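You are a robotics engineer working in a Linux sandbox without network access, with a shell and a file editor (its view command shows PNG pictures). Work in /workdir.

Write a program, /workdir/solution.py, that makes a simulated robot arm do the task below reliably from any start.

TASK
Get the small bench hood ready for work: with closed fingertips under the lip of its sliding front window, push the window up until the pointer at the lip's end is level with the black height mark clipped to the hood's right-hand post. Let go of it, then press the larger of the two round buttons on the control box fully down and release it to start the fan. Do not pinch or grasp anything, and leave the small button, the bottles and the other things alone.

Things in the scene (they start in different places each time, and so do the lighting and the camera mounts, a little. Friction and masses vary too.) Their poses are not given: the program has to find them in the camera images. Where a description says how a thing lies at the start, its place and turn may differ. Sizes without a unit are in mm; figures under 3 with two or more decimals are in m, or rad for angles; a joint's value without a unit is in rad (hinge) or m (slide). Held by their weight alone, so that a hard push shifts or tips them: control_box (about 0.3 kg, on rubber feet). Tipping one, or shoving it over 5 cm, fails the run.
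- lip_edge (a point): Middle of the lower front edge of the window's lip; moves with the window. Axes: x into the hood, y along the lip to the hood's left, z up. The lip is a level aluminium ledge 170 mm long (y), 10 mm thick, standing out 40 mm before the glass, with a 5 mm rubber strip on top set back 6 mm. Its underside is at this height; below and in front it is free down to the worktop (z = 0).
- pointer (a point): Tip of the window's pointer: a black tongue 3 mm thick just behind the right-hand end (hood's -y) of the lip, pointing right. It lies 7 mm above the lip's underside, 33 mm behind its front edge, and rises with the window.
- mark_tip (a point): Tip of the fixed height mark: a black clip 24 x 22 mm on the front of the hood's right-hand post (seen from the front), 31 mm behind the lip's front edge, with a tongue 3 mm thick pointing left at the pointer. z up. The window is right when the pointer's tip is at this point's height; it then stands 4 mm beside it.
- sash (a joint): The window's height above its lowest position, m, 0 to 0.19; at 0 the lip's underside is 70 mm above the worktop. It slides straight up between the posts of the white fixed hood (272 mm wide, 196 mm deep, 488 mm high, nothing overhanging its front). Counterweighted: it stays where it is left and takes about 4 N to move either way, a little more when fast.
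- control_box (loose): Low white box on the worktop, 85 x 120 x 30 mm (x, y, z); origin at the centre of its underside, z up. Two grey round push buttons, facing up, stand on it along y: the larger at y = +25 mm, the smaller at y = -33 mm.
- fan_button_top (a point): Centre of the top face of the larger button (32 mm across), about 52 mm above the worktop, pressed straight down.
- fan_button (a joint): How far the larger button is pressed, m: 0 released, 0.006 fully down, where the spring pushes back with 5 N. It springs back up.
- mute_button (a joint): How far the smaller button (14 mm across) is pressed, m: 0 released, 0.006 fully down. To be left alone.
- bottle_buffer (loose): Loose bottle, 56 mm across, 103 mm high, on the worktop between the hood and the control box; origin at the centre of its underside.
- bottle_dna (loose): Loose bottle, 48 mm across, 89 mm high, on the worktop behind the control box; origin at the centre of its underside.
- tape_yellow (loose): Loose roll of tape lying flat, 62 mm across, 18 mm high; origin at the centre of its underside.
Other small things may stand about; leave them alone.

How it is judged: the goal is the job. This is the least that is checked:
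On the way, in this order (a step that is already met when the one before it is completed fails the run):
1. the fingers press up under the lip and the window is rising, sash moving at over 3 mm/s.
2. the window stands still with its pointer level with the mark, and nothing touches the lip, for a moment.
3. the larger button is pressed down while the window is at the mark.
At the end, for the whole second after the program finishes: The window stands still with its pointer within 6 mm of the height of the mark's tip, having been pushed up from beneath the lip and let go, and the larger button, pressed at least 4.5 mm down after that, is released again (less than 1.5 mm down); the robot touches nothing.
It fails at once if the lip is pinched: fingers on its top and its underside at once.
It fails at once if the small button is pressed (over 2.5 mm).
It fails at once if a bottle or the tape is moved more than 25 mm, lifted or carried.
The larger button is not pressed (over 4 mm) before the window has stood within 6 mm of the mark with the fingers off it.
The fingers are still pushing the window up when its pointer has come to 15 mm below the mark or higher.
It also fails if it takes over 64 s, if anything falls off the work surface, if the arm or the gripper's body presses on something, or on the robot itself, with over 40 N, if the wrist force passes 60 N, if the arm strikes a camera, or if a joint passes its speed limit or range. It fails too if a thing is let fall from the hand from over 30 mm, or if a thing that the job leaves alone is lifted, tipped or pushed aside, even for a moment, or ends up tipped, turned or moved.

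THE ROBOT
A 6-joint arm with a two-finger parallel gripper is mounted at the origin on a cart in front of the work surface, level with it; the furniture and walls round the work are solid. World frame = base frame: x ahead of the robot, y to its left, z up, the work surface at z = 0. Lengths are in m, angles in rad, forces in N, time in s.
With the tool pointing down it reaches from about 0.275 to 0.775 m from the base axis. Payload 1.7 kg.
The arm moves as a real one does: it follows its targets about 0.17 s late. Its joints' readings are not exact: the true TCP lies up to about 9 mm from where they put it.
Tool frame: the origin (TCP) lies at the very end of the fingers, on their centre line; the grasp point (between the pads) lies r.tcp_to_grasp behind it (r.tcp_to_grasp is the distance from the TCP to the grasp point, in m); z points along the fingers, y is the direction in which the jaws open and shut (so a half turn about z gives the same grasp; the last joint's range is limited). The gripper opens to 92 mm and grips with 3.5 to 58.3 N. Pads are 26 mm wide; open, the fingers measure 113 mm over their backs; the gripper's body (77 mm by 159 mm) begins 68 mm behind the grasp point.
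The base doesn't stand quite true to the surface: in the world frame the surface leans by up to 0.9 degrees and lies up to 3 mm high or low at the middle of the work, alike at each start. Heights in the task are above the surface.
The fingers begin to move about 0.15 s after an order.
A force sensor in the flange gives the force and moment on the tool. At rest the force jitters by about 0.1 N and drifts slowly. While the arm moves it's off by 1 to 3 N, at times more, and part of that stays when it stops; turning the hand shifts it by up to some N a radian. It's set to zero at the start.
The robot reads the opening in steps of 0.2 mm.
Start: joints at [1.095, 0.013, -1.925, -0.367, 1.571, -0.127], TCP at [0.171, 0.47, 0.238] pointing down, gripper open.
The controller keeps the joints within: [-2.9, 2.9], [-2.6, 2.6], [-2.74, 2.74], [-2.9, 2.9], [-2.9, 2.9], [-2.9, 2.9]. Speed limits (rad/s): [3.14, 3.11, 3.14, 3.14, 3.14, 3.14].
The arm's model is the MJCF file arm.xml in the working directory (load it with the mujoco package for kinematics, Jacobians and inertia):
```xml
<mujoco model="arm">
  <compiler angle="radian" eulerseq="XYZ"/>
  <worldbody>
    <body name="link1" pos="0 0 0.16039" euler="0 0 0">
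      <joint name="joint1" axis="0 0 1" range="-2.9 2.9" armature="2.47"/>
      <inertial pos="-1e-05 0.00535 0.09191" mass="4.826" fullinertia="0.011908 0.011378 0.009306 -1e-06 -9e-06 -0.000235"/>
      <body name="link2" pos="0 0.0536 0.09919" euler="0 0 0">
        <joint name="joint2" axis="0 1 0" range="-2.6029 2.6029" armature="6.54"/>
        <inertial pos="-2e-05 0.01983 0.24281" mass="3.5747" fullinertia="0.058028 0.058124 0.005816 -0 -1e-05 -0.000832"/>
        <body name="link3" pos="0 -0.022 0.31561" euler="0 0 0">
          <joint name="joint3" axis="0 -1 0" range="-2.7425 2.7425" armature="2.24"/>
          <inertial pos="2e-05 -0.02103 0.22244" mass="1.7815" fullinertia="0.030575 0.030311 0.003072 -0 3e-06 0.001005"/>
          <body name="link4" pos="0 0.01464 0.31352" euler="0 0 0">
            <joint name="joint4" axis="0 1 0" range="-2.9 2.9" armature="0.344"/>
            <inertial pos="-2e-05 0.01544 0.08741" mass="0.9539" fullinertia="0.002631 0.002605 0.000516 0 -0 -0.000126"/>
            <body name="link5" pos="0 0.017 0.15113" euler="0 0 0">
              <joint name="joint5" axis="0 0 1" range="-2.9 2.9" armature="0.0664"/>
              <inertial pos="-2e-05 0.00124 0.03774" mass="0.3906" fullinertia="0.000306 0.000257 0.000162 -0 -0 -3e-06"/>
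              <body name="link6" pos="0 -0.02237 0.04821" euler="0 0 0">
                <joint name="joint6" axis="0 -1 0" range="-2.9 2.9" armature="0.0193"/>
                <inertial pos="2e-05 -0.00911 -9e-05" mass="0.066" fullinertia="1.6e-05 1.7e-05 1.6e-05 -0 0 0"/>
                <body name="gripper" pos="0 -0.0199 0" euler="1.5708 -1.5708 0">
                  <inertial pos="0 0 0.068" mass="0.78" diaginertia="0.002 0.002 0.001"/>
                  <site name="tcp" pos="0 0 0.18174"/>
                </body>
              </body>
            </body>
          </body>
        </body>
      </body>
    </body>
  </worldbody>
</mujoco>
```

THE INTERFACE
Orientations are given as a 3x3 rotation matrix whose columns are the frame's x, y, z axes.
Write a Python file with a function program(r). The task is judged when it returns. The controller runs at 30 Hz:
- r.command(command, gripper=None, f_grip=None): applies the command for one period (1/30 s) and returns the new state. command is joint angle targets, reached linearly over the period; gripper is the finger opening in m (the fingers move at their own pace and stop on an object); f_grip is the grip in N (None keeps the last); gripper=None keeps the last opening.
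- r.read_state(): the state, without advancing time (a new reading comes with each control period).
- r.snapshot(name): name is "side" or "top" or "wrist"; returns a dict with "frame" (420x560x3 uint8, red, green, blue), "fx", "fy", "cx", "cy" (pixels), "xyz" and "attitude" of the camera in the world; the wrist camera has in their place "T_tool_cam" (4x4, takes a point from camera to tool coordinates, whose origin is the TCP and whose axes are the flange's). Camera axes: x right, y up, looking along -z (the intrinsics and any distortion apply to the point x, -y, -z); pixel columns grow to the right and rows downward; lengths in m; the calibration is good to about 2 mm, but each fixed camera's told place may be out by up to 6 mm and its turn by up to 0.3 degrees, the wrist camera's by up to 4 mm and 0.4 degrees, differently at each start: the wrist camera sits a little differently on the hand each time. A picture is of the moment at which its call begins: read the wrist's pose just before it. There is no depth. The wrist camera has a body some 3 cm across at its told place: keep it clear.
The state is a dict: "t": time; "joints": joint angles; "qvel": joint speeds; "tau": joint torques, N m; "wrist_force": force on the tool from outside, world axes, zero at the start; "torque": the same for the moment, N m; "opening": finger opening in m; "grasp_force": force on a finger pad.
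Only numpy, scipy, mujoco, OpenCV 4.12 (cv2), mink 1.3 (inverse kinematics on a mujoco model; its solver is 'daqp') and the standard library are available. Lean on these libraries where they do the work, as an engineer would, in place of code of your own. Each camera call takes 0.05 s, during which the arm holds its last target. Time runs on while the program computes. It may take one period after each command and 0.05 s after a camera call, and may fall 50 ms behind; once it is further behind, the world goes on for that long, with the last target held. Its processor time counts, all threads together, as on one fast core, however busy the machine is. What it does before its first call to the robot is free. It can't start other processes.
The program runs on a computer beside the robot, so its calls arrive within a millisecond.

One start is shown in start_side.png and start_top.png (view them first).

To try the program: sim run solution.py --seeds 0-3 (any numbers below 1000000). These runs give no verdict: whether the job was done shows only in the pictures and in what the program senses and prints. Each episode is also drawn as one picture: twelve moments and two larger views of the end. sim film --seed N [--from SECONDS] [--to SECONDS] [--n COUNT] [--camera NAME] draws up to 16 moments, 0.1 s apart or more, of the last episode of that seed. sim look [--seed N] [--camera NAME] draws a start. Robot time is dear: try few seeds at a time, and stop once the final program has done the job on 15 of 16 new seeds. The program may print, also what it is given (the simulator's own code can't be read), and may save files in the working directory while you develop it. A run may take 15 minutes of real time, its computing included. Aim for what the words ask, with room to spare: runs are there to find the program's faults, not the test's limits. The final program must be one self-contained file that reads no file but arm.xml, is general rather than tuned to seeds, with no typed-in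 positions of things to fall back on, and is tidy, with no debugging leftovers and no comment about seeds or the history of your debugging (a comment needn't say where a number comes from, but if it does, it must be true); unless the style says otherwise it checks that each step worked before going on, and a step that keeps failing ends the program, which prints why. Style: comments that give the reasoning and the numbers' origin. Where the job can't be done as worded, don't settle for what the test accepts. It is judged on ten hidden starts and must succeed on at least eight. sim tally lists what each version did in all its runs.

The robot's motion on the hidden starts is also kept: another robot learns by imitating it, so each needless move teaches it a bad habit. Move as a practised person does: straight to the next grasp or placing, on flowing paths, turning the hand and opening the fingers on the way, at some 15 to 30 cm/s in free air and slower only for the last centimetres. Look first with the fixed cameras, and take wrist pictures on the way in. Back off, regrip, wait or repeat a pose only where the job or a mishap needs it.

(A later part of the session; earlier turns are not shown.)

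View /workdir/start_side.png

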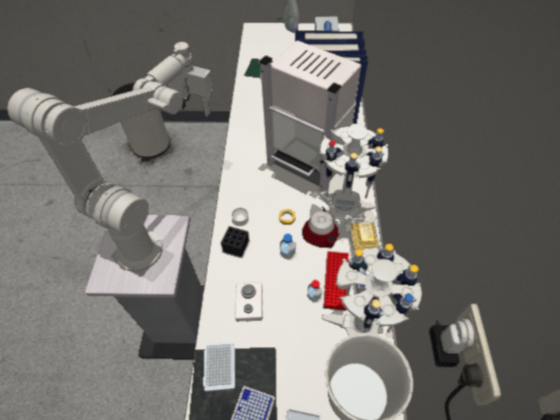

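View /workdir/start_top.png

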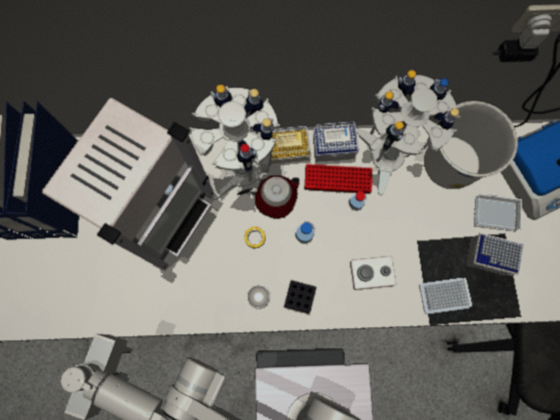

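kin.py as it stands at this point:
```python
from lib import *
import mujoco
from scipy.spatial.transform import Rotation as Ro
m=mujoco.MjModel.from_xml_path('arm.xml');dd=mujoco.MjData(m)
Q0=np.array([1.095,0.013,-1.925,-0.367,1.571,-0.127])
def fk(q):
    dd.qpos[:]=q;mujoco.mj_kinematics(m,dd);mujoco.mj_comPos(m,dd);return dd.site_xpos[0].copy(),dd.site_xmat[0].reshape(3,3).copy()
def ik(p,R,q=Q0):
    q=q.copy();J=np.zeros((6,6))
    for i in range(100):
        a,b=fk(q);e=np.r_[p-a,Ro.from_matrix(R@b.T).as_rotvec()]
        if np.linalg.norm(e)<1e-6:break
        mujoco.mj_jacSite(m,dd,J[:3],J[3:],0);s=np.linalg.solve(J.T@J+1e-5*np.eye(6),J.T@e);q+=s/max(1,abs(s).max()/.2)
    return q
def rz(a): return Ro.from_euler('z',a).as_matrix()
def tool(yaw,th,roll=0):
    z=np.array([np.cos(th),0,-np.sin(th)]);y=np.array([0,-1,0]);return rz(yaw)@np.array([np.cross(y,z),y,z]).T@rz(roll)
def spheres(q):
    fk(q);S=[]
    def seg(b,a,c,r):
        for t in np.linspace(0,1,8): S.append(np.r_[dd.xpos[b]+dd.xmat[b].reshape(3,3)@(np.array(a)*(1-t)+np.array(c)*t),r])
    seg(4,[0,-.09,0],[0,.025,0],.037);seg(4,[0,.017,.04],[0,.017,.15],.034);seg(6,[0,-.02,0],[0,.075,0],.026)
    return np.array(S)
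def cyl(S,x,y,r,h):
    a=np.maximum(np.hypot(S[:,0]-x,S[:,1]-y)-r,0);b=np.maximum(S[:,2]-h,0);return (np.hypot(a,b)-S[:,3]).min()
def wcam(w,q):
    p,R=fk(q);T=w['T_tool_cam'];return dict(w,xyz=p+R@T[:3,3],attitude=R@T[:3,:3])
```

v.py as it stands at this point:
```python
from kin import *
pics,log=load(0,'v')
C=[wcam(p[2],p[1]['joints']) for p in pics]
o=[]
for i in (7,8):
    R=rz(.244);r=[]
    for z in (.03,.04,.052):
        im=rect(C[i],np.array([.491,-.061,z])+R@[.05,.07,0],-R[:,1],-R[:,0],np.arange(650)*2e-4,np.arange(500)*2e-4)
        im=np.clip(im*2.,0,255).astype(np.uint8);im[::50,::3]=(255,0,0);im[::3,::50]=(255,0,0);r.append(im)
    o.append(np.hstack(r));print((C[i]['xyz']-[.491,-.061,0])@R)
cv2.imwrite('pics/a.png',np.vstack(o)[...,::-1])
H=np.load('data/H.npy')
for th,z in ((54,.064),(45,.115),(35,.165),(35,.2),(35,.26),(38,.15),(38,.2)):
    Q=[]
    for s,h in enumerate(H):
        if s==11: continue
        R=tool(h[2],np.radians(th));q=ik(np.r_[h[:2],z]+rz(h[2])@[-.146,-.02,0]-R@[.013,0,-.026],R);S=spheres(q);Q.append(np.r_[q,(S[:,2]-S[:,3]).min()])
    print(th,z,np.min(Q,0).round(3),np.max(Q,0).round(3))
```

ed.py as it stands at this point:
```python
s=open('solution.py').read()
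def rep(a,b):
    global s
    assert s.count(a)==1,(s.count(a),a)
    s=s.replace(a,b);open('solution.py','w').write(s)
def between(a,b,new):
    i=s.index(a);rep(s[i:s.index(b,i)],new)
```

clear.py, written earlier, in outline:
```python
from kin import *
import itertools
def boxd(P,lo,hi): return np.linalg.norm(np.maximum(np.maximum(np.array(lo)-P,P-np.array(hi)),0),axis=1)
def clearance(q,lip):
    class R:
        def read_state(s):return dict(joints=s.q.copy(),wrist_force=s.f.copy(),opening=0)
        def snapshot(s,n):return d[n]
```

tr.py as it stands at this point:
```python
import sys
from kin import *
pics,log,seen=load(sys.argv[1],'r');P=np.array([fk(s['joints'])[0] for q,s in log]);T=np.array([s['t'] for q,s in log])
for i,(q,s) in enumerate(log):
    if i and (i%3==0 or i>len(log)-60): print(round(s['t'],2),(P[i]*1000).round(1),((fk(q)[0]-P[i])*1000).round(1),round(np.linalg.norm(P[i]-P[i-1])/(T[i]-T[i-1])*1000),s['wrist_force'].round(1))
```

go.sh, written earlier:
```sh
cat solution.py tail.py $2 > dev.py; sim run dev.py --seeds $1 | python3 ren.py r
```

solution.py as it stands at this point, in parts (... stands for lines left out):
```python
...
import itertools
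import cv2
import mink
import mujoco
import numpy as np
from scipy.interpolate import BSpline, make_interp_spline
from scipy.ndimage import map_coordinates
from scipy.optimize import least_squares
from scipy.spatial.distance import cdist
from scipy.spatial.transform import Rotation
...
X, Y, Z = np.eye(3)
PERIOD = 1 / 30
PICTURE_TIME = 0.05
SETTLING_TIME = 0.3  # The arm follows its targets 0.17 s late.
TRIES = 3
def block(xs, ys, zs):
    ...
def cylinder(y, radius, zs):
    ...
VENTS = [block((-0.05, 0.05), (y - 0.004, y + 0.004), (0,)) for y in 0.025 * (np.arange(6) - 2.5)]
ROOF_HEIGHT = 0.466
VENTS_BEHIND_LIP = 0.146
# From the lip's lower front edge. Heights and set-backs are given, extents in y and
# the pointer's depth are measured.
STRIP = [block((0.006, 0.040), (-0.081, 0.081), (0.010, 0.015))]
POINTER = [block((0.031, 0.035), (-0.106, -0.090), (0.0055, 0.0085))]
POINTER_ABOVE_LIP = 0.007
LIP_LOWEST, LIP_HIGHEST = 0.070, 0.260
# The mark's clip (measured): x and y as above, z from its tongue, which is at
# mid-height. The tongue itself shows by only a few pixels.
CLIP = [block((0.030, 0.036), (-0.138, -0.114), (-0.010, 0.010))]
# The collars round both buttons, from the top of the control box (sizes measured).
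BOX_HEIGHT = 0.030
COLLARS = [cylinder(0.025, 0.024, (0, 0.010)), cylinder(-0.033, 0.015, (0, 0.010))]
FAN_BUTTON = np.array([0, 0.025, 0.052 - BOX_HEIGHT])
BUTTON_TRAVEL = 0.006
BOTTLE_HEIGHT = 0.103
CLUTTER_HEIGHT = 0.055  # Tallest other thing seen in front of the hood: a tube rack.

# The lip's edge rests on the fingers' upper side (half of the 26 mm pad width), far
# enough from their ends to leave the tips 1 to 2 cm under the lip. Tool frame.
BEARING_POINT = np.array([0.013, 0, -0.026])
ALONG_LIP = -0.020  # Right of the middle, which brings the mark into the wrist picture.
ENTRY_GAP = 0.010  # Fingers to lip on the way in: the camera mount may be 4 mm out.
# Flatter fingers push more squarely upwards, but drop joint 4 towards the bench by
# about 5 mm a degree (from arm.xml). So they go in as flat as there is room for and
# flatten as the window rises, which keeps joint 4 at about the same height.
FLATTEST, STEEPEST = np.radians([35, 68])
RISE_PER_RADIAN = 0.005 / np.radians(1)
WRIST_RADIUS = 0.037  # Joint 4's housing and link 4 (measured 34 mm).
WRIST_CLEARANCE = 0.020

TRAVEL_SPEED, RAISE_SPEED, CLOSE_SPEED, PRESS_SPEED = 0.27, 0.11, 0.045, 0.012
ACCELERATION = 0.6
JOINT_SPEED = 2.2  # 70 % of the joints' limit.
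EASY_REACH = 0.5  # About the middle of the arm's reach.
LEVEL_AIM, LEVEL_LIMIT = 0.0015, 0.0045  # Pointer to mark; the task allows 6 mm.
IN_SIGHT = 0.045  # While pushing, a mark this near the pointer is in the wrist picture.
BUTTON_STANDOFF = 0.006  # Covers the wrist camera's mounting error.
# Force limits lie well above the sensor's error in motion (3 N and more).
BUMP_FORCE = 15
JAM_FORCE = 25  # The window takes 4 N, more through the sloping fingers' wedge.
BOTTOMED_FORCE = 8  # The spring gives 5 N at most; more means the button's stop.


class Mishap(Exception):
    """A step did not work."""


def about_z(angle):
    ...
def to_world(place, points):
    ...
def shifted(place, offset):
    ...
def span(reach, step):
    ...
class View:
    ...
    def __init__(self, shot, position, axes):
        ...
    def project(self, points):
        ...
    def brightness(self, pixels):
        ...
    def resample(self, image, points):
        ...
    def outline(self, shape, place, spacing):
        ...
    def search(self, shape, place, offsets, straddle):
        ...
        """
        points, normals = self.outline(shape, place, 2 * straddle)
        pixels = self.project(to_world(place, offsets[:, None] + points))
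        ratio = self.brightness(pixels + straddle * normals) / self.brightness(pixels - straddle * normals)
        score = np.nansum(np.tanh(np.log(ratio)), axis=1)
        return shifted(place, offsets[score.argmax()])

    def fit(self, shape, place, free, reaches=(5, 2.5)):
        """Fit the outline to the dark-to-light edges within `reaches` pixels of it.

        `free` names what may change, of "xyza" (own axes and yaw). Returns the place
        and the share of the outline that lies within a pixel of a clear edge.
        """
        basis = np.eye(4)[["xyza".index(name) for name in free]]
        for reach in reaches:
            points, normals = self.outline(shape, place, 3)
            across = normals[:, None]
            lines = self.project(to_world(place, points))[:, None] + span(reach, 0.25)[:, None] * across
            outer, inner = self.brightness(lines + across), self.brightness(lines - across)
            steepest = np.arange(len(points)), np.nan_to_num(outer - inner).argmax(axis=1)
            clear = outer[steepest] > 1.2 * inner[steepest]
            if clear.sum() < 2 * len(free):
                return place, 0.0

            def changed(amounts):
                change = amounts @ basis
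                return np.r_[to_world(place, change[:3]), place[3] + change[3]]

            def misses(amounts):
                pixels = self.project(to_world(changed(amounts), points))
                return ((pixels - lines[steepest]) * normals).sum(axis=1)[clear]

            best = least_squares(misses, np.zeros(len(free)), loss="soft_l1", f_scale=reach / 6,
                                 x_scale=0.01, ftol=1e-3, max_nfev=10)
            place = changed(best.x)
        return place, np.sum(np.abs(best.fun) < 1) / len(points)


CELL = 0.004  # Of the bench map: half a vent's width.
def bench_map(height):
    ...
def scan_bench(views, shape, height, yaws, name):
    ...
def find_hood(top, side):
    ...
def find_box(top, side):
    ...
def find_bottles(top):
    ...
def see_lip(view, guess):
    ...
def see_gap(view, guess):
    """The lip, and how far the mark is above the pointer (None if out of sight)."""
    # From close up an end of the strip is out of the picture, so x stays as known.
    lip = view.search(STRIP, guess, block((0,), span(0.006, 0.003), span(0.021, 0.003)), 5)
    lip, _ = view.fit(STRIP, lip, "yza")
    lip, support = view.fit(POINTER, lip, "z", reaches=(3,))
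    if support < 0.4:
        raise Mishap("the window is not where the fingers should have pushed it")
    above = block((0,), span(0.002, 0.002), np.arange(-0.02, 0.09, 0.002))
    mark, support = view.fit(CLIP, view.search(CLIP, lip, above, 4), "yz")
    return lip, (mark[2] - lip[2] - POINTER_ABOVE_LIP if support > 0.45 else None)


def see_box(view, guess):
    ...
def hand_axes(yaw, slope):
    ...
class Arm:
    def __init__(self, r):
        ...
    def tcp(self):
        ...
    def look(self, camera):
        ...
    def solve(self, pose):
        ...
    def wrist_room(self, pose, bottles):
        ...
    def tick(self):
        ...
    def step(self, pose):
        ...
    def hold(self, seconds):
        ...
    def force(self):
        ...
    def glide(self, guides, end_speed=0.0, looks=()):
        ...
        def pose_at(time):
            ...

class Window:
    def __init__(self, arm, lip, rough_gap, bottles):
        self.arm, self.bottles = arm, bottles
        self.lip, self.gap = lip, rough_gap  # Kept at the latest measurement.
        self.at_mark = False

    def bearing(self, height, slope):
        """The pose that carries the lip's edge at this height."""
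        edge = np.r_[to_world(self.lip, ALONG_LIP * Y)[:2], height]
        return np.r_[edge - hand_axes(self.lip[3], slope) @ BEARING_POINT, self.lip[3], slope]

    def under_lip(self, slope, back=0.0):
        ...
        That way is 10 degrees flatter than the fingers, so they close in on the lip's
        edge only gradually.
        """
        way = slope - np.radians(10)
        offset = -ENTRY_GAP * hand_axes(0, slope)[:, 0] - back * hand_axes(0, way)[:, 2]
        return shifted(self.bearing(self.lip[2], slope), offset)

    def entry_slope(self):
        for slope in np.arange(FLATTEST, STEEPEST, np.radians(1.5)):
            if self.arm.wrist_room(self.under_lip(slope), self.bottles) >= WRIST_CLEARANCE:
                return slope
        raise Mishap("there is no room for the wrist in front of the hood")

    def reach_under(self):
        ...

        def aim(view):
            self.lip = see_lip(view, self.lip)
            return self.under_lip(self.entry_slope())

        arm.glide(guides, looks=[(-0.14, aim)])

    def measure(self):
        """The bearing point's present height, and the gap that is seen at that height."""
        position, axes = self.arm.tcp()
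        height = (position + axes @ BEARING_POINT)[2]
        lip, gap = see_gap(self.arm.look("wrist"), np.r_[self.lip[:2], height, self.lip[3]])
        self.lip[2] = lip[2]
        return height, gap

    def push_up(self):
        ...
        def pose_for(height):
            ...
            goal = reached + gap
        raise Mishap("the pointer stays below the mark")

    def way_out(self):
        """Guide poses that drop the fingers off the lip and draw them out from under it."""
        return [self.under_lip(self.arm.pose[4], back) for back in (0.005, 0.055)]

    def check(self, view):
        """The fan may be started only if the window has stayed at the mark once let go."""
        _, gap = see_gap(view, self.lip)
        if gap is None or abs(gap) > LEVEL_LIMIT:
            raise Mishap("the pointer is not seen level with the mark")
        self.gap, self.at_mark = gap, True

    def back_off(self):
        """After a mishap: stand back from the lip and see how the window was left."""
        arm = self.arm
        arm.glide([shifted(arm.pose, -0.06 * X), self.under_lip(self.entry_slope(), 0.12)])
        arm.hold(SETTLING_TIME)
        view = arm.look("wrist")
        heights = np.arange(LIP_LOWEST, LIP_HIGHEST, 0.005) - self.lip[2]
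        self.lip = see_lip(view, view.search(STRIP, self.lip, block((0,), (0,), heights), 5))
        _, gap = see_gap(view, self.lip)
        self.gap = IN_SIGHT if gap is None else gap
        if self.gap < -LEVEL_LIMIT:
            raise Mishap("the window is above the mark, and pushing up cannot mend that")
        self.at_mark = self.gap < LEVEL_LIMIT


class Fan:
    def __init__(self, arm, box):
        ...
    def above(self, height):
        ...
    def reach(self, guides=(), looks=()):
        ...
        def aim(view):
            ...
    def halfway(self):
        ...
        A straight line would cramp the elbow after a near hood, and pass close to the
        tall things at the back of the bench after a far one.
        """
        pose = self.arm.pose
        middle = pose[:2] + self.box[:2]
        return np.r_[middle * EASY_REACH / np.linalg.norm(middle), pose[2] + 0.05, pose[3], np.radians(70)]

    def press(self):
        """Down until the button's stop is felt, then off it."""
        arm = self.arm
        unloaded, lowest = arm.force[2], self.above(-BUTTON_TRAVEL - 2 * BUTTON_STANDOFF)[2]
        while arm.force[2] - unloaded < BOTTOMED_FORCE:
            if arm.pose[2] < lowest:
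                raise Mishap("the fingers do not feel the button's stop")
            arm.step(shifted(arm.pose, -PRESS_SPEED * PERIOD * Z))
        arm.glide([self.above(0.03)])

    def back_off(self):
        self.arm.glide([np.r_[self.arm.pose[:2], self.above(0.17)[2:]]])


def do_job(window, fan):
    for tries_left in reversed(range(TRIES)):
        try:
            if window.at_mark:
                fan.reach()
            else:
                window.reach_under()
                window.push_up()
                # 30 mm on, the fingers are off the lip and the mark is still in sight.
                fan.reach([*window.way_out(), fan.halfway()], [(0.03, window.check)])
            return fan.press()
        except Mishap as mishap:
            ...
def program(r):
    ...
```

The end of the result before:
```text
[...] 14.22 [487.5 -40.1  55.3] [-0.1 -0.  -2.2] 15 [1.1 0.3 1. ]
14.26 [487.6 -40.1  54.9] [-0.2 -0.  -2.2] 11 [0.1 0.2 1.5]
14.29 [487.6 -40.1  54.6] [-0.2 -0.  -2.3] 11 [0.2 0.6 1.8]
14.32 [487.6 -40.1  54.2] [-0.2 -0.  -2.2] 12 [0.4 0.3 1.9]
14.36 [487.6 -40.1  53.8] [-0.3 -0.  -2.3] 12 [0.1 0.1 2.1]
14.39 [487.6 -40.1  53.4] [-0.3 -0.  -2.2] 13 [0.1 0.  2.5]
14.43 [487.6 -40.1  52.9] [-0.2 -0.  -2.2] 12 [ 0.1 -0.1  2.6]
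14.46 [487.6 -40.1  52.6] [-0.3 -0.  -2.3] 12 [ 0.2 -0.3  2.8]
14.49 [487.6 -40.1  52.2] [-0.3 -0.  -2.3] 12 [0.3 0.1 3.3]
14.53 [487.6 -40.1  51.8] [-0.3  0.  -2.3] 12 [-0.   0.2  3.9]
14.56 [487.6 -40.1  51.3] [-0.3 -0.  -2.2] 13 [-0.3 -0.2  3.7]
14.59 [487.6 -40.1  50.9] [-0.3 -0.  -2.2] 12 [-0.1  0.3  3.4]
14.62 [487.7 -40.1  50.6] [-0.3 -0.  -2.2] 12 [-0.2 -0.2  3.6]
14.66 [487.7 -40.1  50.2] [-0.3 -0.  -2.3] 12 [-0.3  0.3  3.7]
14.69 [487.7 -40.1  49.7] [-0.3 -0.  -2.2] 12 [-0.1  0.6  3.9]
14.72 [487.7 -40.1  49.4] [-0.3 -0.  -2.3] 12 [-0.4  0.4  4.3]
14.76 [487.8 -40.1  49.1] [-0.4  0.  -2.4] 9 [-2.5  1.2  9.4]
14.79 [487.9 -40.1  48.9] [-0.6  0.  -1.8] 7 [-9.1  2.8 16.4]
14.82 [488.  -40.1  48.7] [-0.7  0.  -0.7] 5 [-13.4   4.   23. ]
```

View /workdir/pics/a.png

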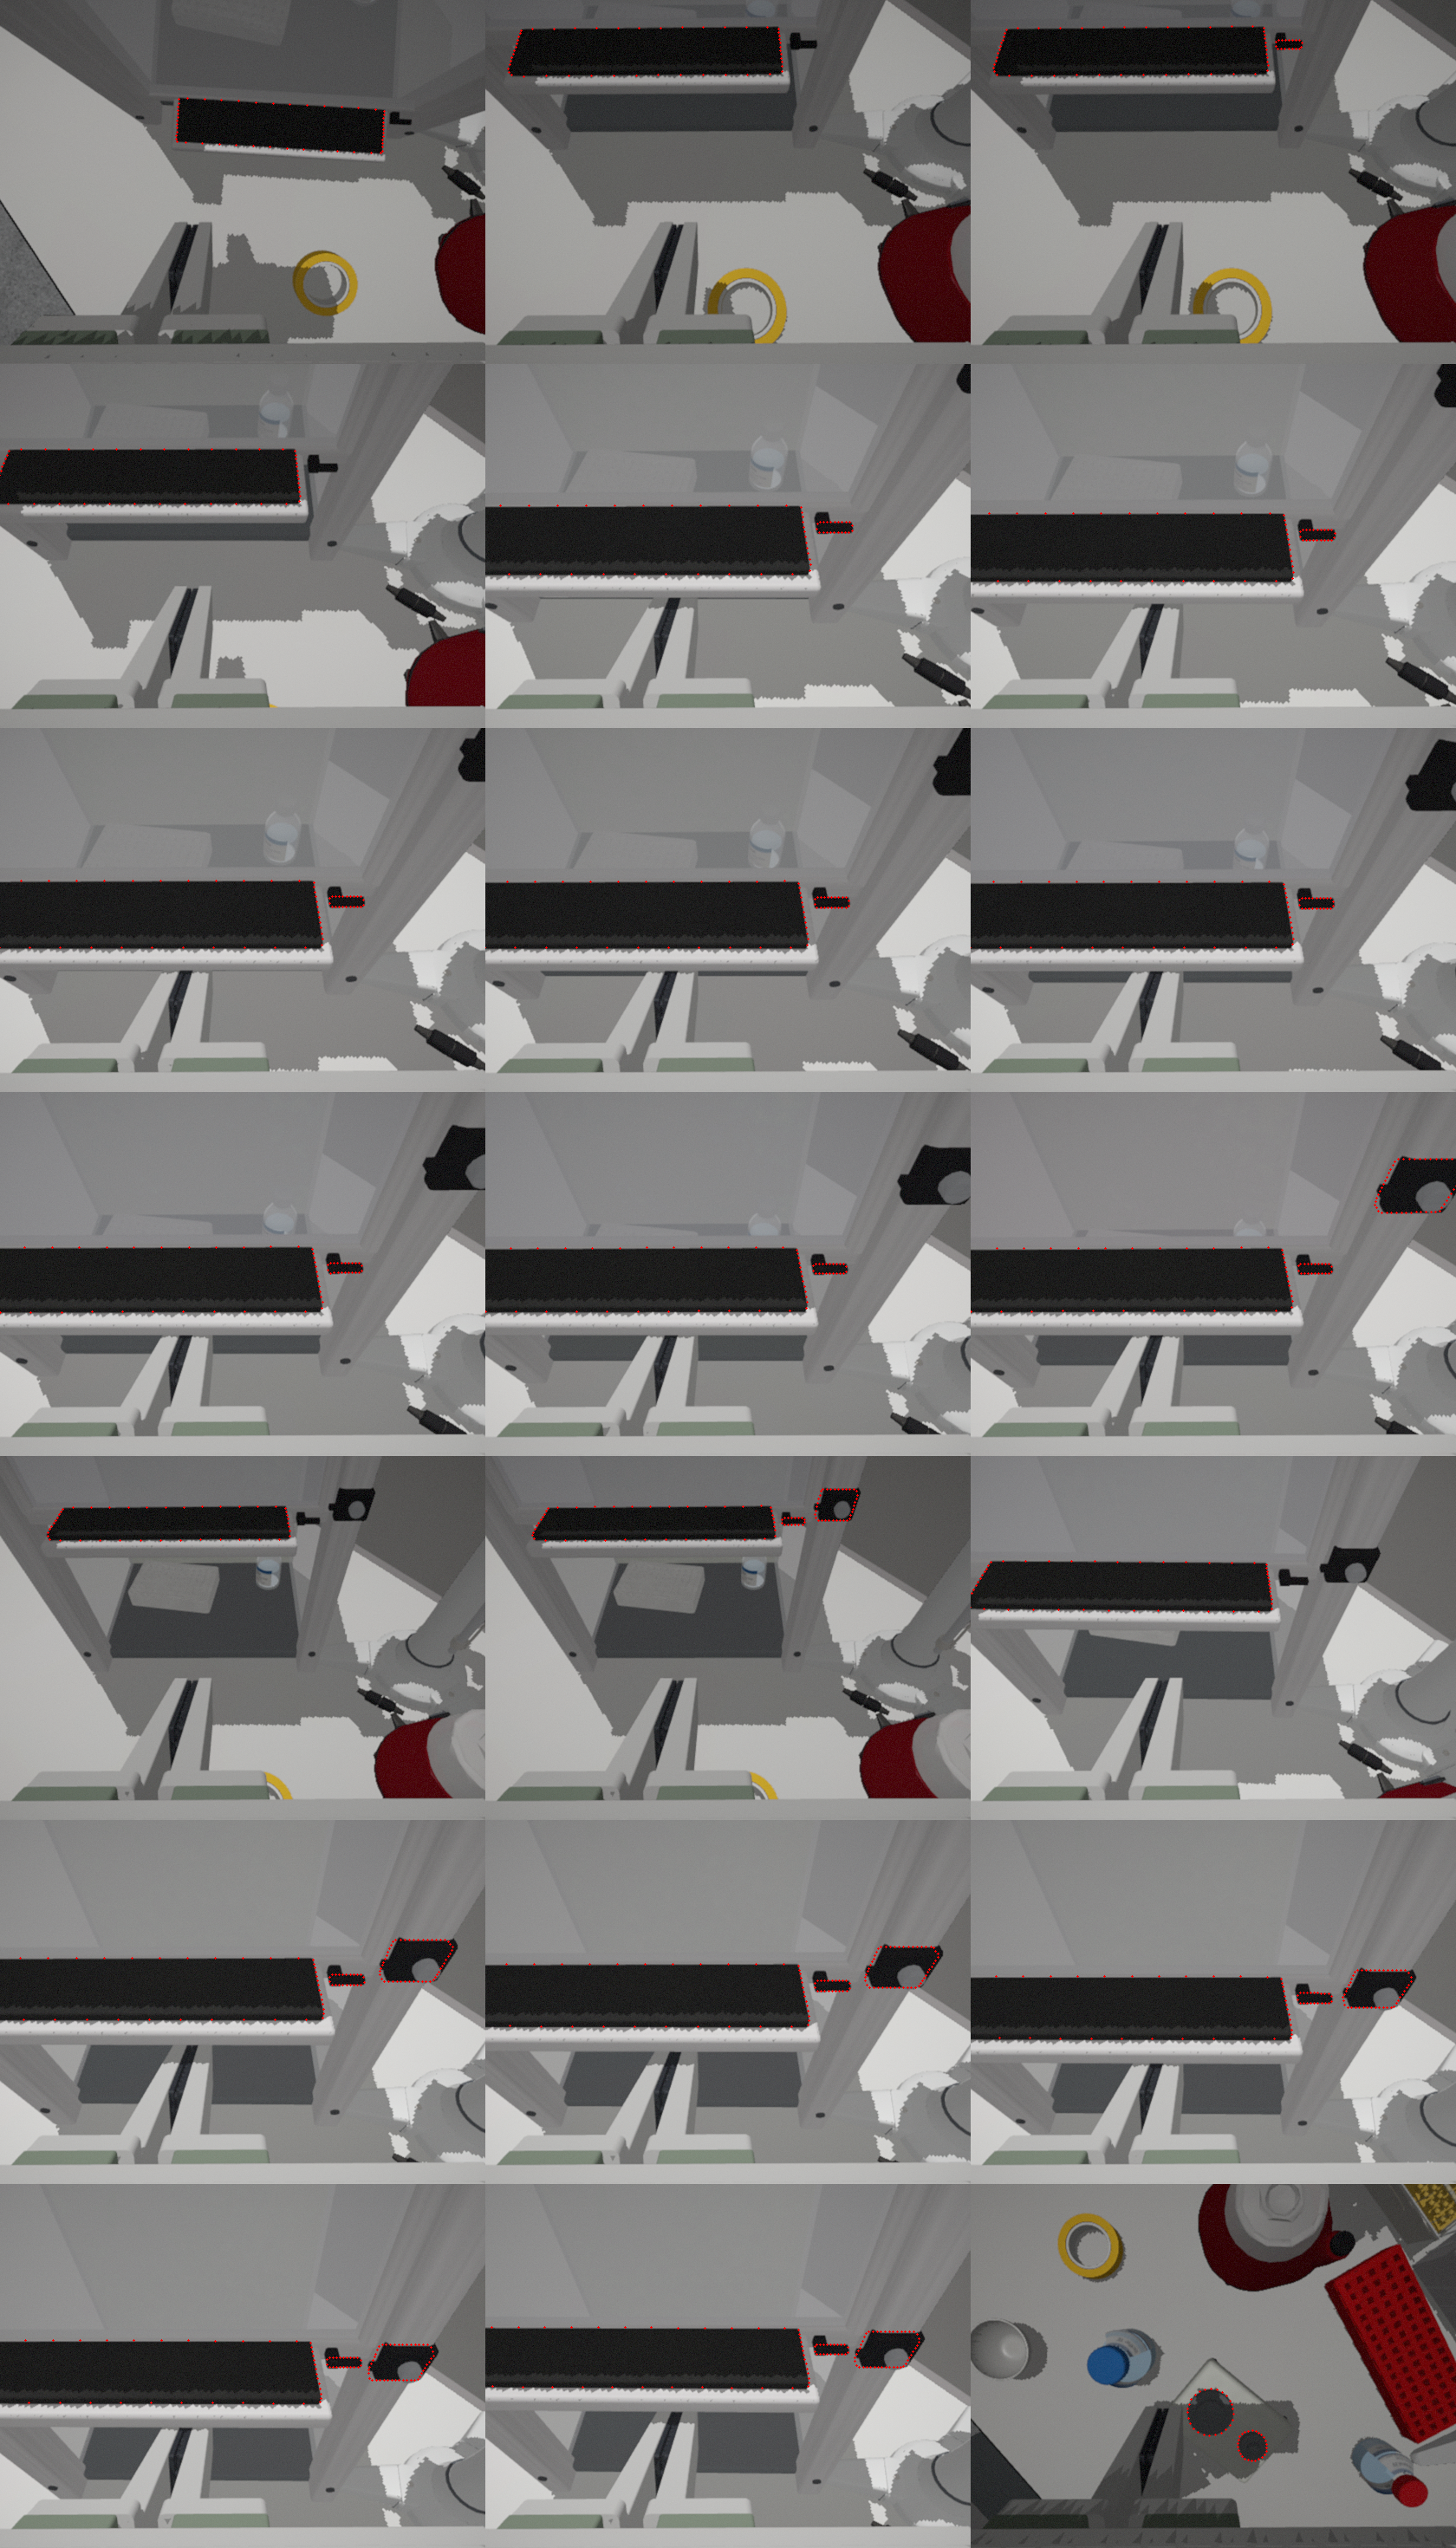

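```bash
cd /workdir; cat > v.py <<'E'
import solution as S
from kin import *
pics,log,seen=load(0,'r');o=[]
G=[x for x in seen if x[0]=='see_gap' and x[3][1] is not None]
for n,i,g,(lip,gap) in [G[0],G[1],G[-2],G[-1]]:
    c=wcam(pics[i][2],pics[i][1]['joints']);R=rz(lip[3]);print((c['xyz']-lip[:3])@R-[.031,-.11,gap+.007])
    im=rect(c,lip[:3]+R@[.031,-.085,gap+.007+.02],-R[:,1],[0,0,-1],np.arange(900)/15e3,np.arange(600)/15e3)
    im=np.clip(im*1.7,0,255).astype(np.uint8);im[::75,::3]=(255,0,0);im[::3,::75]=(255,0,0);o.append(im)
cv2.imwrite('pics/a.png',np.vstack([np.hstack(o[:2]),np.hstack(o[2:])])[...,::-1])
E
python3 v.py
```

View /workdir/pics/a.png

```text
[-0.10585891  0.06527661  0.07566115]
[-0.21889509  0.06612754  0.11925069]
[-0.10759374  0.06445866  0.12267648]
[-0.1142521   0.06618347  0.12054655]
```

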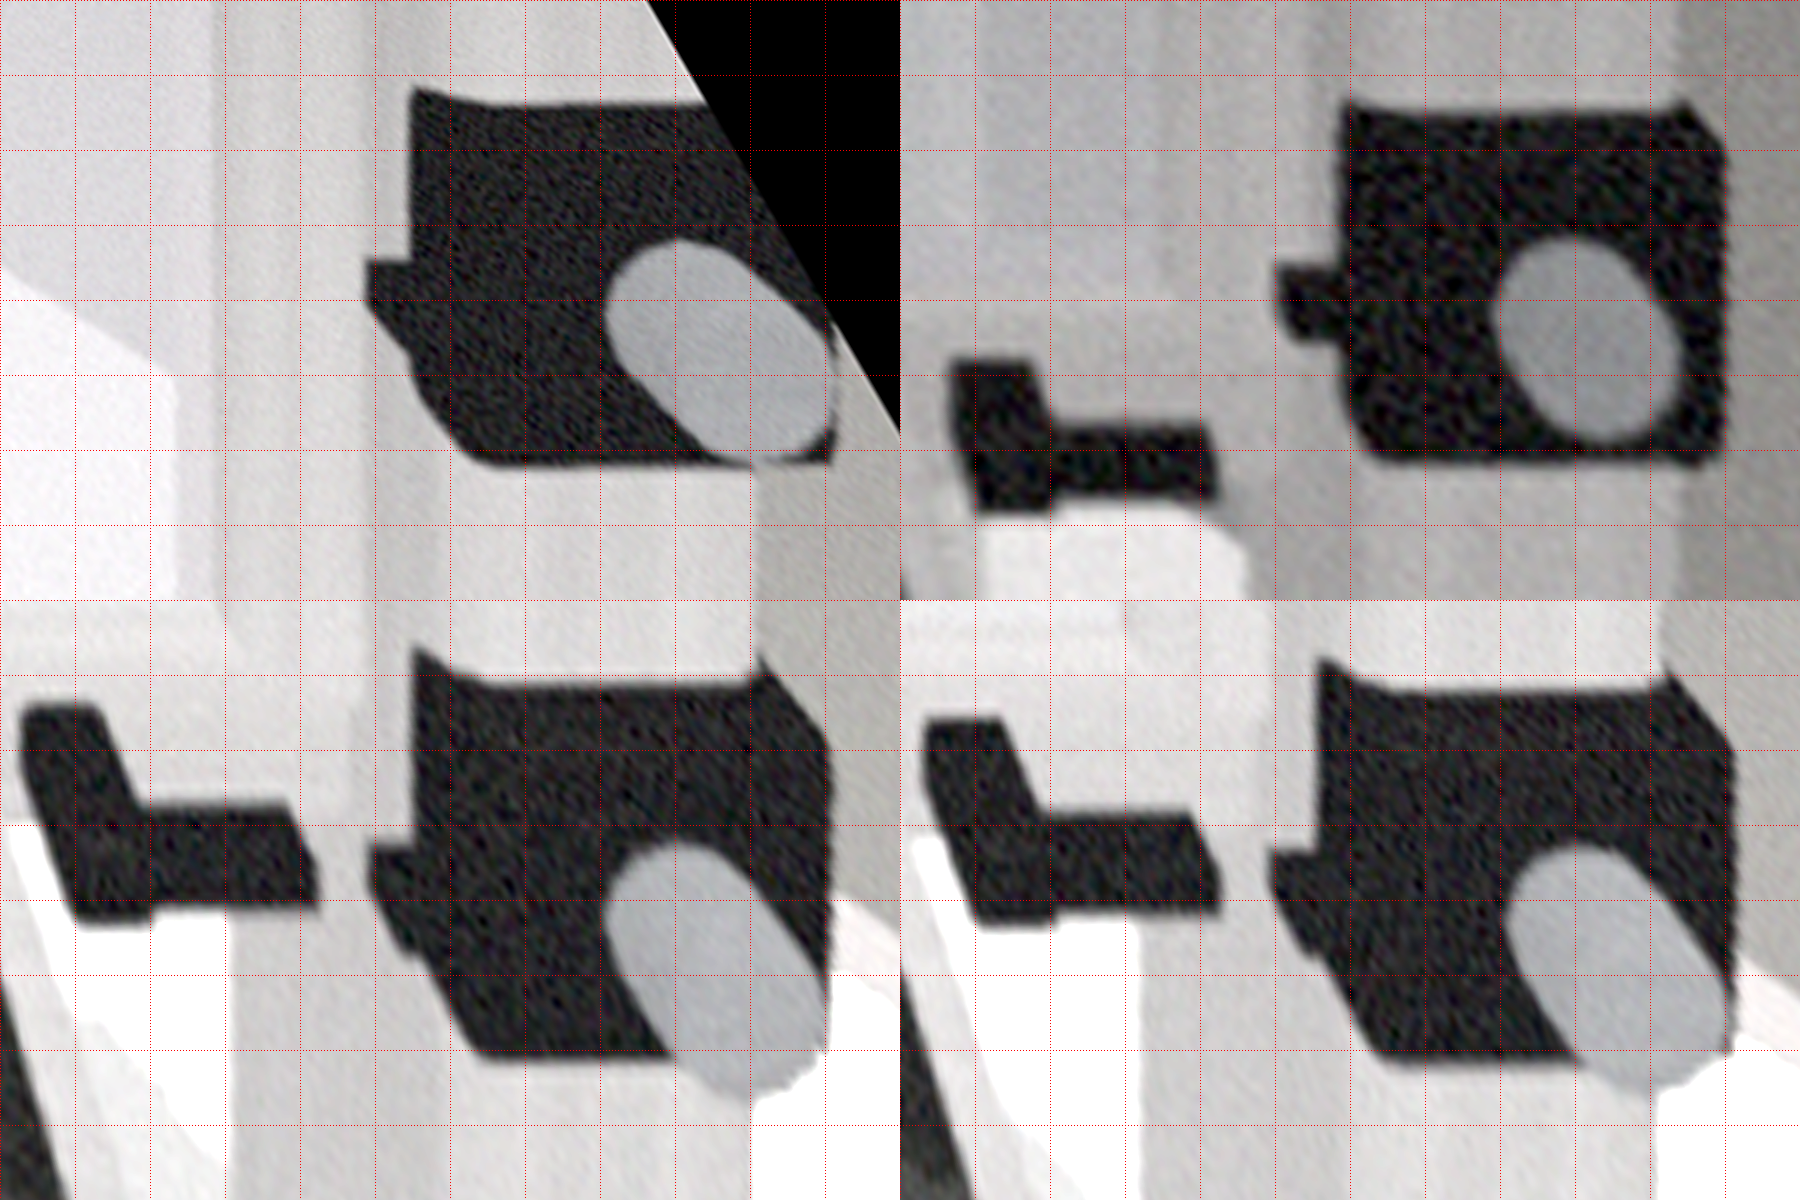

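```bash
cd /workdir; python3 - <<'E'
from ed import *
between("# The mark's clip","# The collars",'''# The mark's clip: x and y as above, z from its tongue, which shows by only a few
# pixels. Its depth, its y and that the tongue is at mid-height are measured.
CLIP = [block((0.031, 0.034), (-0.140, -0.115), (-0.011, 0.011))]
''')
between("# The lip's edge rests","ALONG_LIP",'''# The lip's edge rests on the fingers' upper side (half of the 26 mm pad width), far
# enough from their ends to leave the tips 1 to 2 cm under the lip. Tool frame.
BEARING_POINT = np.array([0.013, 0, -0.028])
# If the sloping fingers creep inwards as they lift, friction wedges them against the
# lip (25 N measured). Drawn out a little instead, friction helps to lift. This share
# of the rise is several times what the bench's lean (1.6 %) can take back.
DRAW_OUT = 0.06
''')
rep("ENTRY_GAP = 0.010","ENTRY_GAP = 0.009")
rep("def fit(self, shape, place, free, reaches=(5, 2.5)):","def fit(self, shape, place, free, reaches=(5, 2.5), contrast=1.2):")
rep("> 1.2 * inner","> contrast * inner")
rep("lies within a pixel of a clear edge.","lies within a pixel of an edge whose\n        brightness ratio is over `contrast`.")
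rep('''    mark, support = view.fit(CLIP, view.search(CLIP, lip, above, 4), "yz")
''','''    # Half of the clip may be out of the picture; its contrast tells it from a shadow.
    mark, support = view.fit(CLIP, view.search(CLIP, lip, above, 4), "yz", contrast=1.5)
''')
rep("support > 0.45","support > 0.35")
rep("0.27, 0.11, 0.045, 0.012","0.27, 0.09, 0.045, 0.014")
between("    def bearing(self","    def entry_slope",'''    def bearing(self, height, slope, drawn=0.0):
        """The pose that carries the lip's edge at this height, `drawn` nearer the tips."""
        edge = np.r_[to_world(self.lip, ALONG_LIP * Y)[:2], height]
        return np.r_[edge - hand_axes(self.lip[3], slope) @ (BEARING_POINT + drawn * Z), self.lip[3], slope]

    def under_lip(self, slope, back=0.0):
        """Fingertips straight below where they will bear, or `back` along the way in.

        That way is 10 degrees flatter than the fingers, so they close in on the lip's
        edge only gradually.
        """
        below = self.bearing(self.lip[2] - ENTRY_GAP / np.cos(slope), slope)
        return shifted(below, -back * hand_axes(0, slope - np.radians(10))[:, 2])

''')
between("    def measure(self","    def check(self",'''    def measure(self, height):
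        """The height truly reached while `height` is commanded, and the gap seen there."""
        reached = height + self.arm.tcp()[0][2] - self.arm.pose[2]
        lip, gap = see_gap(self.arm.look("wrist"), np.r_[self.lip[:2], reached, self.lip[3]])
        self.lip[2] = lip[2]
        return reached, gap

    def push_up(self):
        """One stroke up to the mark, corrected by pictures as the mark draws near."""
        arm, start = self.arm, self.lip[2]
        slope, unloaded = arm.pose[4], arm.force
        height, speed, goal = start - ENTRY_GAP / np.cos(slope), 0.0, start + self.gap
        # Distances before the goal at which to look. With the arm's lag, the first is
        # some 40 mm below the mark, which is then in sight. Those at zero are made
        # standing, to check the result and only if need be to top it up.
        looks, not_before = [0.025, 0.004] + [0] * TRIES, start
        while looks:
            dt, left = arm.tick(), max(goal - height, 0)
            limit = CLOSE_SPEED if height < start + 0.004 else RAISE_SPEED
            speed = min(limit, speed + ACCELERATION * dt, np.sqrt(ACCELERATION * left))
            height = min(height + speed * dt, goal)
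            risen = max(height - start, 0)
            arm.step(self.bearing(height, max(FLATTEST, slope - risen / RISE_PER_RADIAN), DRAW_OUT * risen))
            if np.linalg.norm(arm.force - unloaded) > JAM_FORCE:
                raise Mishap("the window does not give way")
            if height < min(goal, max(not_before, goal - looks[0])):
                continue
            standing = looks[0] == 0
            if standing:
                arm.hold(SETTLING_TIME)
            reached, gap = self.measure(height)
            if gap is None:
                if reached > LIP_HIGHEST - IN_SIGHT:
                    raise Mishap("the wrist camera does not show the mark")
                gap, not_before = IN_SIGHT, height + IN_SIGHT / 3
            elif standing and gap < LEVEL_AIM:
                return
            else:
                looks.pop(0)
            goal = reached + gap
        raise Mishap("the pointer stays below the mark")

    def way_out(self):
        """Guide poses that drop the fingers off the lip and draw them out from under it."""
        return [shifted(self.arm.pose, offset) for offset in ((-0.012, 0, -0.005), (-0.055, 0, 0.012))]

''')
between("    def press(self","    def back_off(self):\n        self.arm.glide",'''    def press(self):
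        """Down until the button's stop is felt, then up and off it."""
        arm = self.arm
        unloaded, lowest = arm.force[2], self.above(-BUTTON_TRAVEL - 2 * BUTTON_STANDOFF)[2]
        while (load := arm.force[2] - unloaded) < BOTTOMED_FORCE:
            if arm.pose[2] < lowest:
                raise Mishap("the fingers do not feel the button's stop")
            # The stop is stiff (about 17 N per mm commanded) and the arm runs on, so
            # the hand slows to a third as the spring's force builds up.
            speed = np.interp(load, (1, 4), (PRESS_SPEED, PRESS_SPEED / 3))
            arm.step(shifted(arm.pose, -speed * PERIOD * Z))
        stop = arm.tcp()[0][2]
        if stop > self.above(0)[2] + 0.002:
            raise Mishap("the fingers met something above the button")
        # Take back at once what the command has run ahead of the arm.
        arm.step(np.r_[arm.pose[:2], stop + 0.001, arm.pose[3:]])
        arm.glide([self.above(0.03)])
        if arm.force[2] - unloaded > BOTTOMED_FORCE:
            raise Mishap("the fingers have not come free")

''')
rep("BOTTOMED_FORCE = 8 ","BOTTOMED_FORCE = 9 ")
E
cat > verify.py <<'E'

_dev = program
def program(r):
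    keep = []
    _job = globals()['do_job']
    def job(w, f):
        _job(w, f); a = w.arm; a.hold(.2)
        v = np.r_[to_world(w.lip, (-.075, -.05, .0)), w.lip[3], np.radians(30)]
        a.glide([f.above(.2), np.r_[to_world(w.lip, (-.16, -.08, .06)), w.lip[3], 1.1], v]); a.hold(.4); a.look('wrist'); a.look('side')
    globals()['do_job'] = job
    _dev(r)
E
cat > sm.py <<'E'
import sys,solution as S
from clear import *
print(NAMES)
for s in sys.argv[1:]:
    pics,log,seen=load(s,'r');T=np.array([x['t'] for q,x in log]);F=np.array([x['wrist_force'] for q,x in log]);K=[fk(x['joints']) for q,x in log];P=np.array([k[0] for k in K])
    c,g=seen[0][3];lip=[x for x in seen if x[0]=='see_lip'][0][3];G=[x for x in seen if x[0]=='see_gap' and x[3] is not None];tg=[pics[x[1]][1]['t'] for x in G]
    i0=P[T<tg[0],2].argmin();i1=np.searchsorted(T,tg[-2]);f=(F[i0:i1]-F[i0-2:i0+2].mean(0))@rz(lip[3])
    j=i1+P[i1:,2].argmin();box=[x for x in seen if x[0]=='see_box'][-1][3];top=box[2]+.022
    k=i1+np.nonzero(P[i1:,2]<top+.012)[0][0];base=F[k:k+5,2].mean();fz=F[k:j+1,2]-base;touch=P[k+np.nonzero(fz<.9)[0][-1],2]
    C=np.min([clearance(x['joints'],lip) for q,x in log[:j]],0)
    print(s,'coarse err',((c-lip)[:3]*1e3).round(),'gap err %.0f'%((g-(G[-1][3][0][2]-lip[2]))*1e3),'gaps',[None if x[3][1] is None else round(float(x[3][1])*1e3,1) for x in G],
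      'slope %.0f>%.0f'%tuple(np.degrees(np.arcsin(-K[i][1][2,2])) for i in(i0,i1)),'Fx %.1f Fz %.1f'%(f[:,0].min(),f[:,2].min()),
      '| stop %.1f travel %.1f peak %.0f boxerr %.0f'%((P[j,2]-top)*1e3,(touch-P[j,2])*1e3,F[k:j+9,2].max()-base,np.linalg.norm((box-seen[1][3])[:2])*1e3),(C[[0,3,4,5,6,7]]*1e3).round())
E
export OPENBLAS_NUM_THREADS=1; python3 clear.py | tail -12; bash go.sh 0 verify.py; bash go.sh 7; python3 sm.py 0 7; python3 tr.py 7 | sed -n 22,52p
cat > v.py <<'E'
from kin import *
pics,log,seen=load(0,'r');lip=[x for x in seen if x[0]=='see_gap'][-1][3][0];c=wcam(pics[-2][2],pics[-2][1]['joints']);p=lip[:3]+rz(lip[3])@[.032,-.11,.007];u=proj(c,p).astype(int);print((c['xyz']-p)@rz(lip[3]))
cv2.imwrite('pics/b.png',np.hstack([c['frame'],cv2.resize(c['frame'][u[1]-30:u[1]+30,u[0]-55:u[0]+55],None,fx=7,fy=7,interpolation=cv2.INTER_CUBIC)])[...,::-1])
E
python3 v.py
```

View /workdir/pics/b.png

```text
Done: pointer -1.4 mm from the mark, fan button pressed and released.
10 [ 28.  21.  30.  43.  64. 105.  44. 119.] 8.8 [-2.31 -2.03] 1.84
Done: pointer -0.2 mm from the mark, fan button pressed and released.
11 [ 28.  21.  30. 134. 131.  70.  15.  71.] 9.3 [-2.5  -2.38] 1.53
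Done: pointer -1.0 mm from the mark, fan button pressed and released.
12 [ 37.  19.  35.  60.  98.  82.  44. 121.] 9.3 [-2.29 -2.09] 1.5
Done: pointer -1.1 mm from the mark, fan button pressed and released.
13 [ 36.  19.  34.  75. 129.  81.  44.  99.] 9.2 [-2.39 -2.24] 1.57
Done: pointer -1.0 mm from the mark, fan button pressed and released.
14 [ 44.  17.  38.  30.  46.  81.  44. 121.] 9.4 [-2.25 -1.97] 1.54
Done: pointer -1.0 mm from the mark, fan button pressed and released.
15 [ 33.  20.  33. 130. 124.  73.  23.  55.] 9.6 [-2.55 -2.45] 2.14
seed 0: ran (14.19 s, 0.12 s of it while the program computed)
  peaks (forces smoothed over 0.04 s; joint_speed as a share of its limit): {'wrist_N': 12.16, 'joint_speed': 0.64}
  printed:
    0.05 find_hood [[0.5047, 0.3031, 0.084, 0.9199], 0.132]
    0.05 find_box [0.492, -0.0613, 0.03, 0.2552]
    1.89 see_lip [0.5077, 0.3039, 0.0769, 0.9282]
    4.51 see_gap [[0.5071, 0.3044, 0.1668, 0.94], 0.0417]
    4.79 see_gap [[0.5069, 0.3046, 0.1939, 0.9391], 0.0136]
    5.17 see_gap [[0.5069, 0.3046, 0.208, 0.9384], -0.0011]
    5.49 see_gap [[0.5068, 0.3046, 0.2082, 0.9402], -0.0009]
    6.88 see_box [0.4936, -0.064, 0.0326, 0.2492]
    Done: pointer +0.9 mm from the mark, fan button pressed and released.
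seed 0 drawn, picture: /workdir/pics/film_19_0.png
1 run
seed 7: ran (10.33 s, 0.12 s of it while the program computed)
  peaks (forces smoothed over 0.04 s; joint_speed as a share of its limit): {'wrist_N': 14.94, 'joint_speed': 0.67}
  printed:
    0.05 find_hood [[0.4096, 0.3463, 0.078, 0.9802], 0.09]
    0.05 find_box [0.4459, -0.0265, 0.03, 0.5645]
    1.58 see_lip [0.4145, 0.3502, 0.0714, 0.9828]
    3.77 see_gap [[0.4138, 0.3506, 0.1223, 0.9851], None]
    3.95 see_gap [[0.4136, 0.3508, 0.1378, 0.9864], 0.022]
    4.03 see_gap [[0.4136, 0.3508, 0.146, 0.9861], 0.0135]
    4.42 see_gap [[0.4135, 0.3509, 0.1583, 0.9865], 0.0008]
    4.73 see_gap [[0.4134, 0.3509, 0.1587, 0.9901], 0.0003]
    6.12 see_box [0.4481, -0.029, 0.0321, 0.5632]
    Done: pointer -0.3 mm from the mark, fan button pressed and released.
seed 7 drawn, picture: /workdir/pics/film_20_7.png
1 run
post glass body-lip carousel vortex armz fingerz base
0 coarse err [-3. -1.  7.] gap err 1 gaps [41.7, 13.6, -1.1, -0.9] slope 55>35 Fx -8.3 Fz -7.8 | stop -5.5 travel 6.4 peak 11 boxerr 3 [ 32.  62.  77.  76.  25. 106.]
7 coarse err [-5. -4.  7.] gap err 3 gaps [None, 22.0, 13.5, 0.8, 0.3] slope 58>40 Fx -3.0 Fz -7.6 | stop -6.0 travel 6.7 peak 14 boxerr 3 [ 30. 119.  82.  73.  19.  76.]
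2.5 [429.5 339.2  30.6] [ 3.5  2.8 -6. ] 61 [ 0.4 -1.1  1. ]
2.6 [431.2 341.3  27.2] [ 2.2  1.2 -2.5] 35 [-1.1 -1.8  0.7]
2.7 [432.3 342.3  25.9] [1.1 0.2 3.1] 12 [-0.1 -1.3  1.3]
2.8 [432.8 342.5  26.9] [ 0.6 -0.   6.7] 23 [-0.4 -1.2  0.7]
2.9 [433.6 342.8  31. ] [-0.2 -0.3  7. ] 44 [-0.5 -1.4  0.4]
3.0 [433.6 342.7  35.9] [-0.2 -0.1  6.8] 51 [-0.4 -2.3  0.6]
3.1 [433.7 342.8  40.9] [-0.1  0.2  7.2] 46 [-2.  -2.7 -6.2]
3.2 [433.  342.4  43.9] [ 1.   1.  13.7] 39 [-0.5 -3.2 -5. ]
3.3 [433.1 342.8  51.1] [ 1.2  1.1 16. ] 83 [-1.2 -3.1 -4.6]
3.4 [433.5 343.5  60.3] [ 1.1  1.  16.4] 96 [-2.8 -2.8 -4.6]
3.5 [433.9 344.1  70.2] [ 1.   0.7 16.2] 98 [-2.6 -2.  -4.8]
3.6 [434.3 344.7  79.8] [ 0.9  0.6 16.2] 97 [-3.5 -1.1 -5.2]
3.7 [434.6 345.1  89.4] [ 0.9  0.6 16.2] 97 [-2.3 -2.9 -6.2]
3.85 [435.1 345.7 103.7] [ 0.7  0.4 14. ] 94 [-3.1 -1.7 -4. ]
3.95 [435.4 346.1 112.3] [ 0.7  0.4 17.4] 97 [-2.2 -2.3 -5.1]
4.15 [436.  346.6 129. ] [0.2 0.1 5.6] 54 [-3.6 -2.5 -4. ]
4.25 [436.1 346.6 132.7] [0.1 0.1 1.9] 27 [-2.5 -2.5 -4. ]
4.35 [436.1 346.5 134. ] [0.  0.1 0.6] 8 [-2.1 -2.1 -3.3]
4.5 [436.1 346.6 134.5] [-0.5 -0.7 -0.2] 2 [-1.2 -1.8 -3.5]
4.6 [436.  346.2 135.2] [-5.1 -7.9 -2.1] 18 [-1.2 -1.3 -3.2]
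4.7 [433.7 341.9 136.1] [ -8.5 -16.   -0.5] 71 [-0.8 -1.8  1.7]
4.85 [426.2 326.8 134.9] [ -4.8 -29.3  10.4] 116 [-1.1 -1.4 -0.5]
4.95 [423.8 310.7 137.3] [  1.2 -35.3  15.6] 202 [-1.2 -1.8  0.4]
5.05 [424.5 288.8 144.4] [  6.6 -34.5  15.1] 236 [-1.8 -1.7  0.2]
5.15 [429.6 267.3 153.8] [  8.1 -33.8  11.6] 239 [-0.3 -3.   0.2]
5.25 [436.3 246.4 161.8] [  7.6 -34.1   9. ] 231 [ 0.  -2.4  1.8]
5.35 [441.4 225.1 167. ] [  7.6 -34.7   8.7] 224 [-0.9 -2.9 -0. ]
5.45 [446.8 203.7 172.3] [  5.7 -35.7   8. ] 230 [ 0.2 -0.5  0.5]
5.55 [451.4 181.6 177.5] [  2.5 -37.    6.7] 232 [-1.2 -1.   0.8]
5.65 [454.  158.8 181.9] [ -0.6 -38.    5.6] 236 [-0.2 -2.   0.3]
5.75 [454.4 135.2 185.4] [ -3.2 -38.8   4. ] 240 [-0.8 -0.6  1.3]
[-0.21144079  0.03541427  0.13723978]
```

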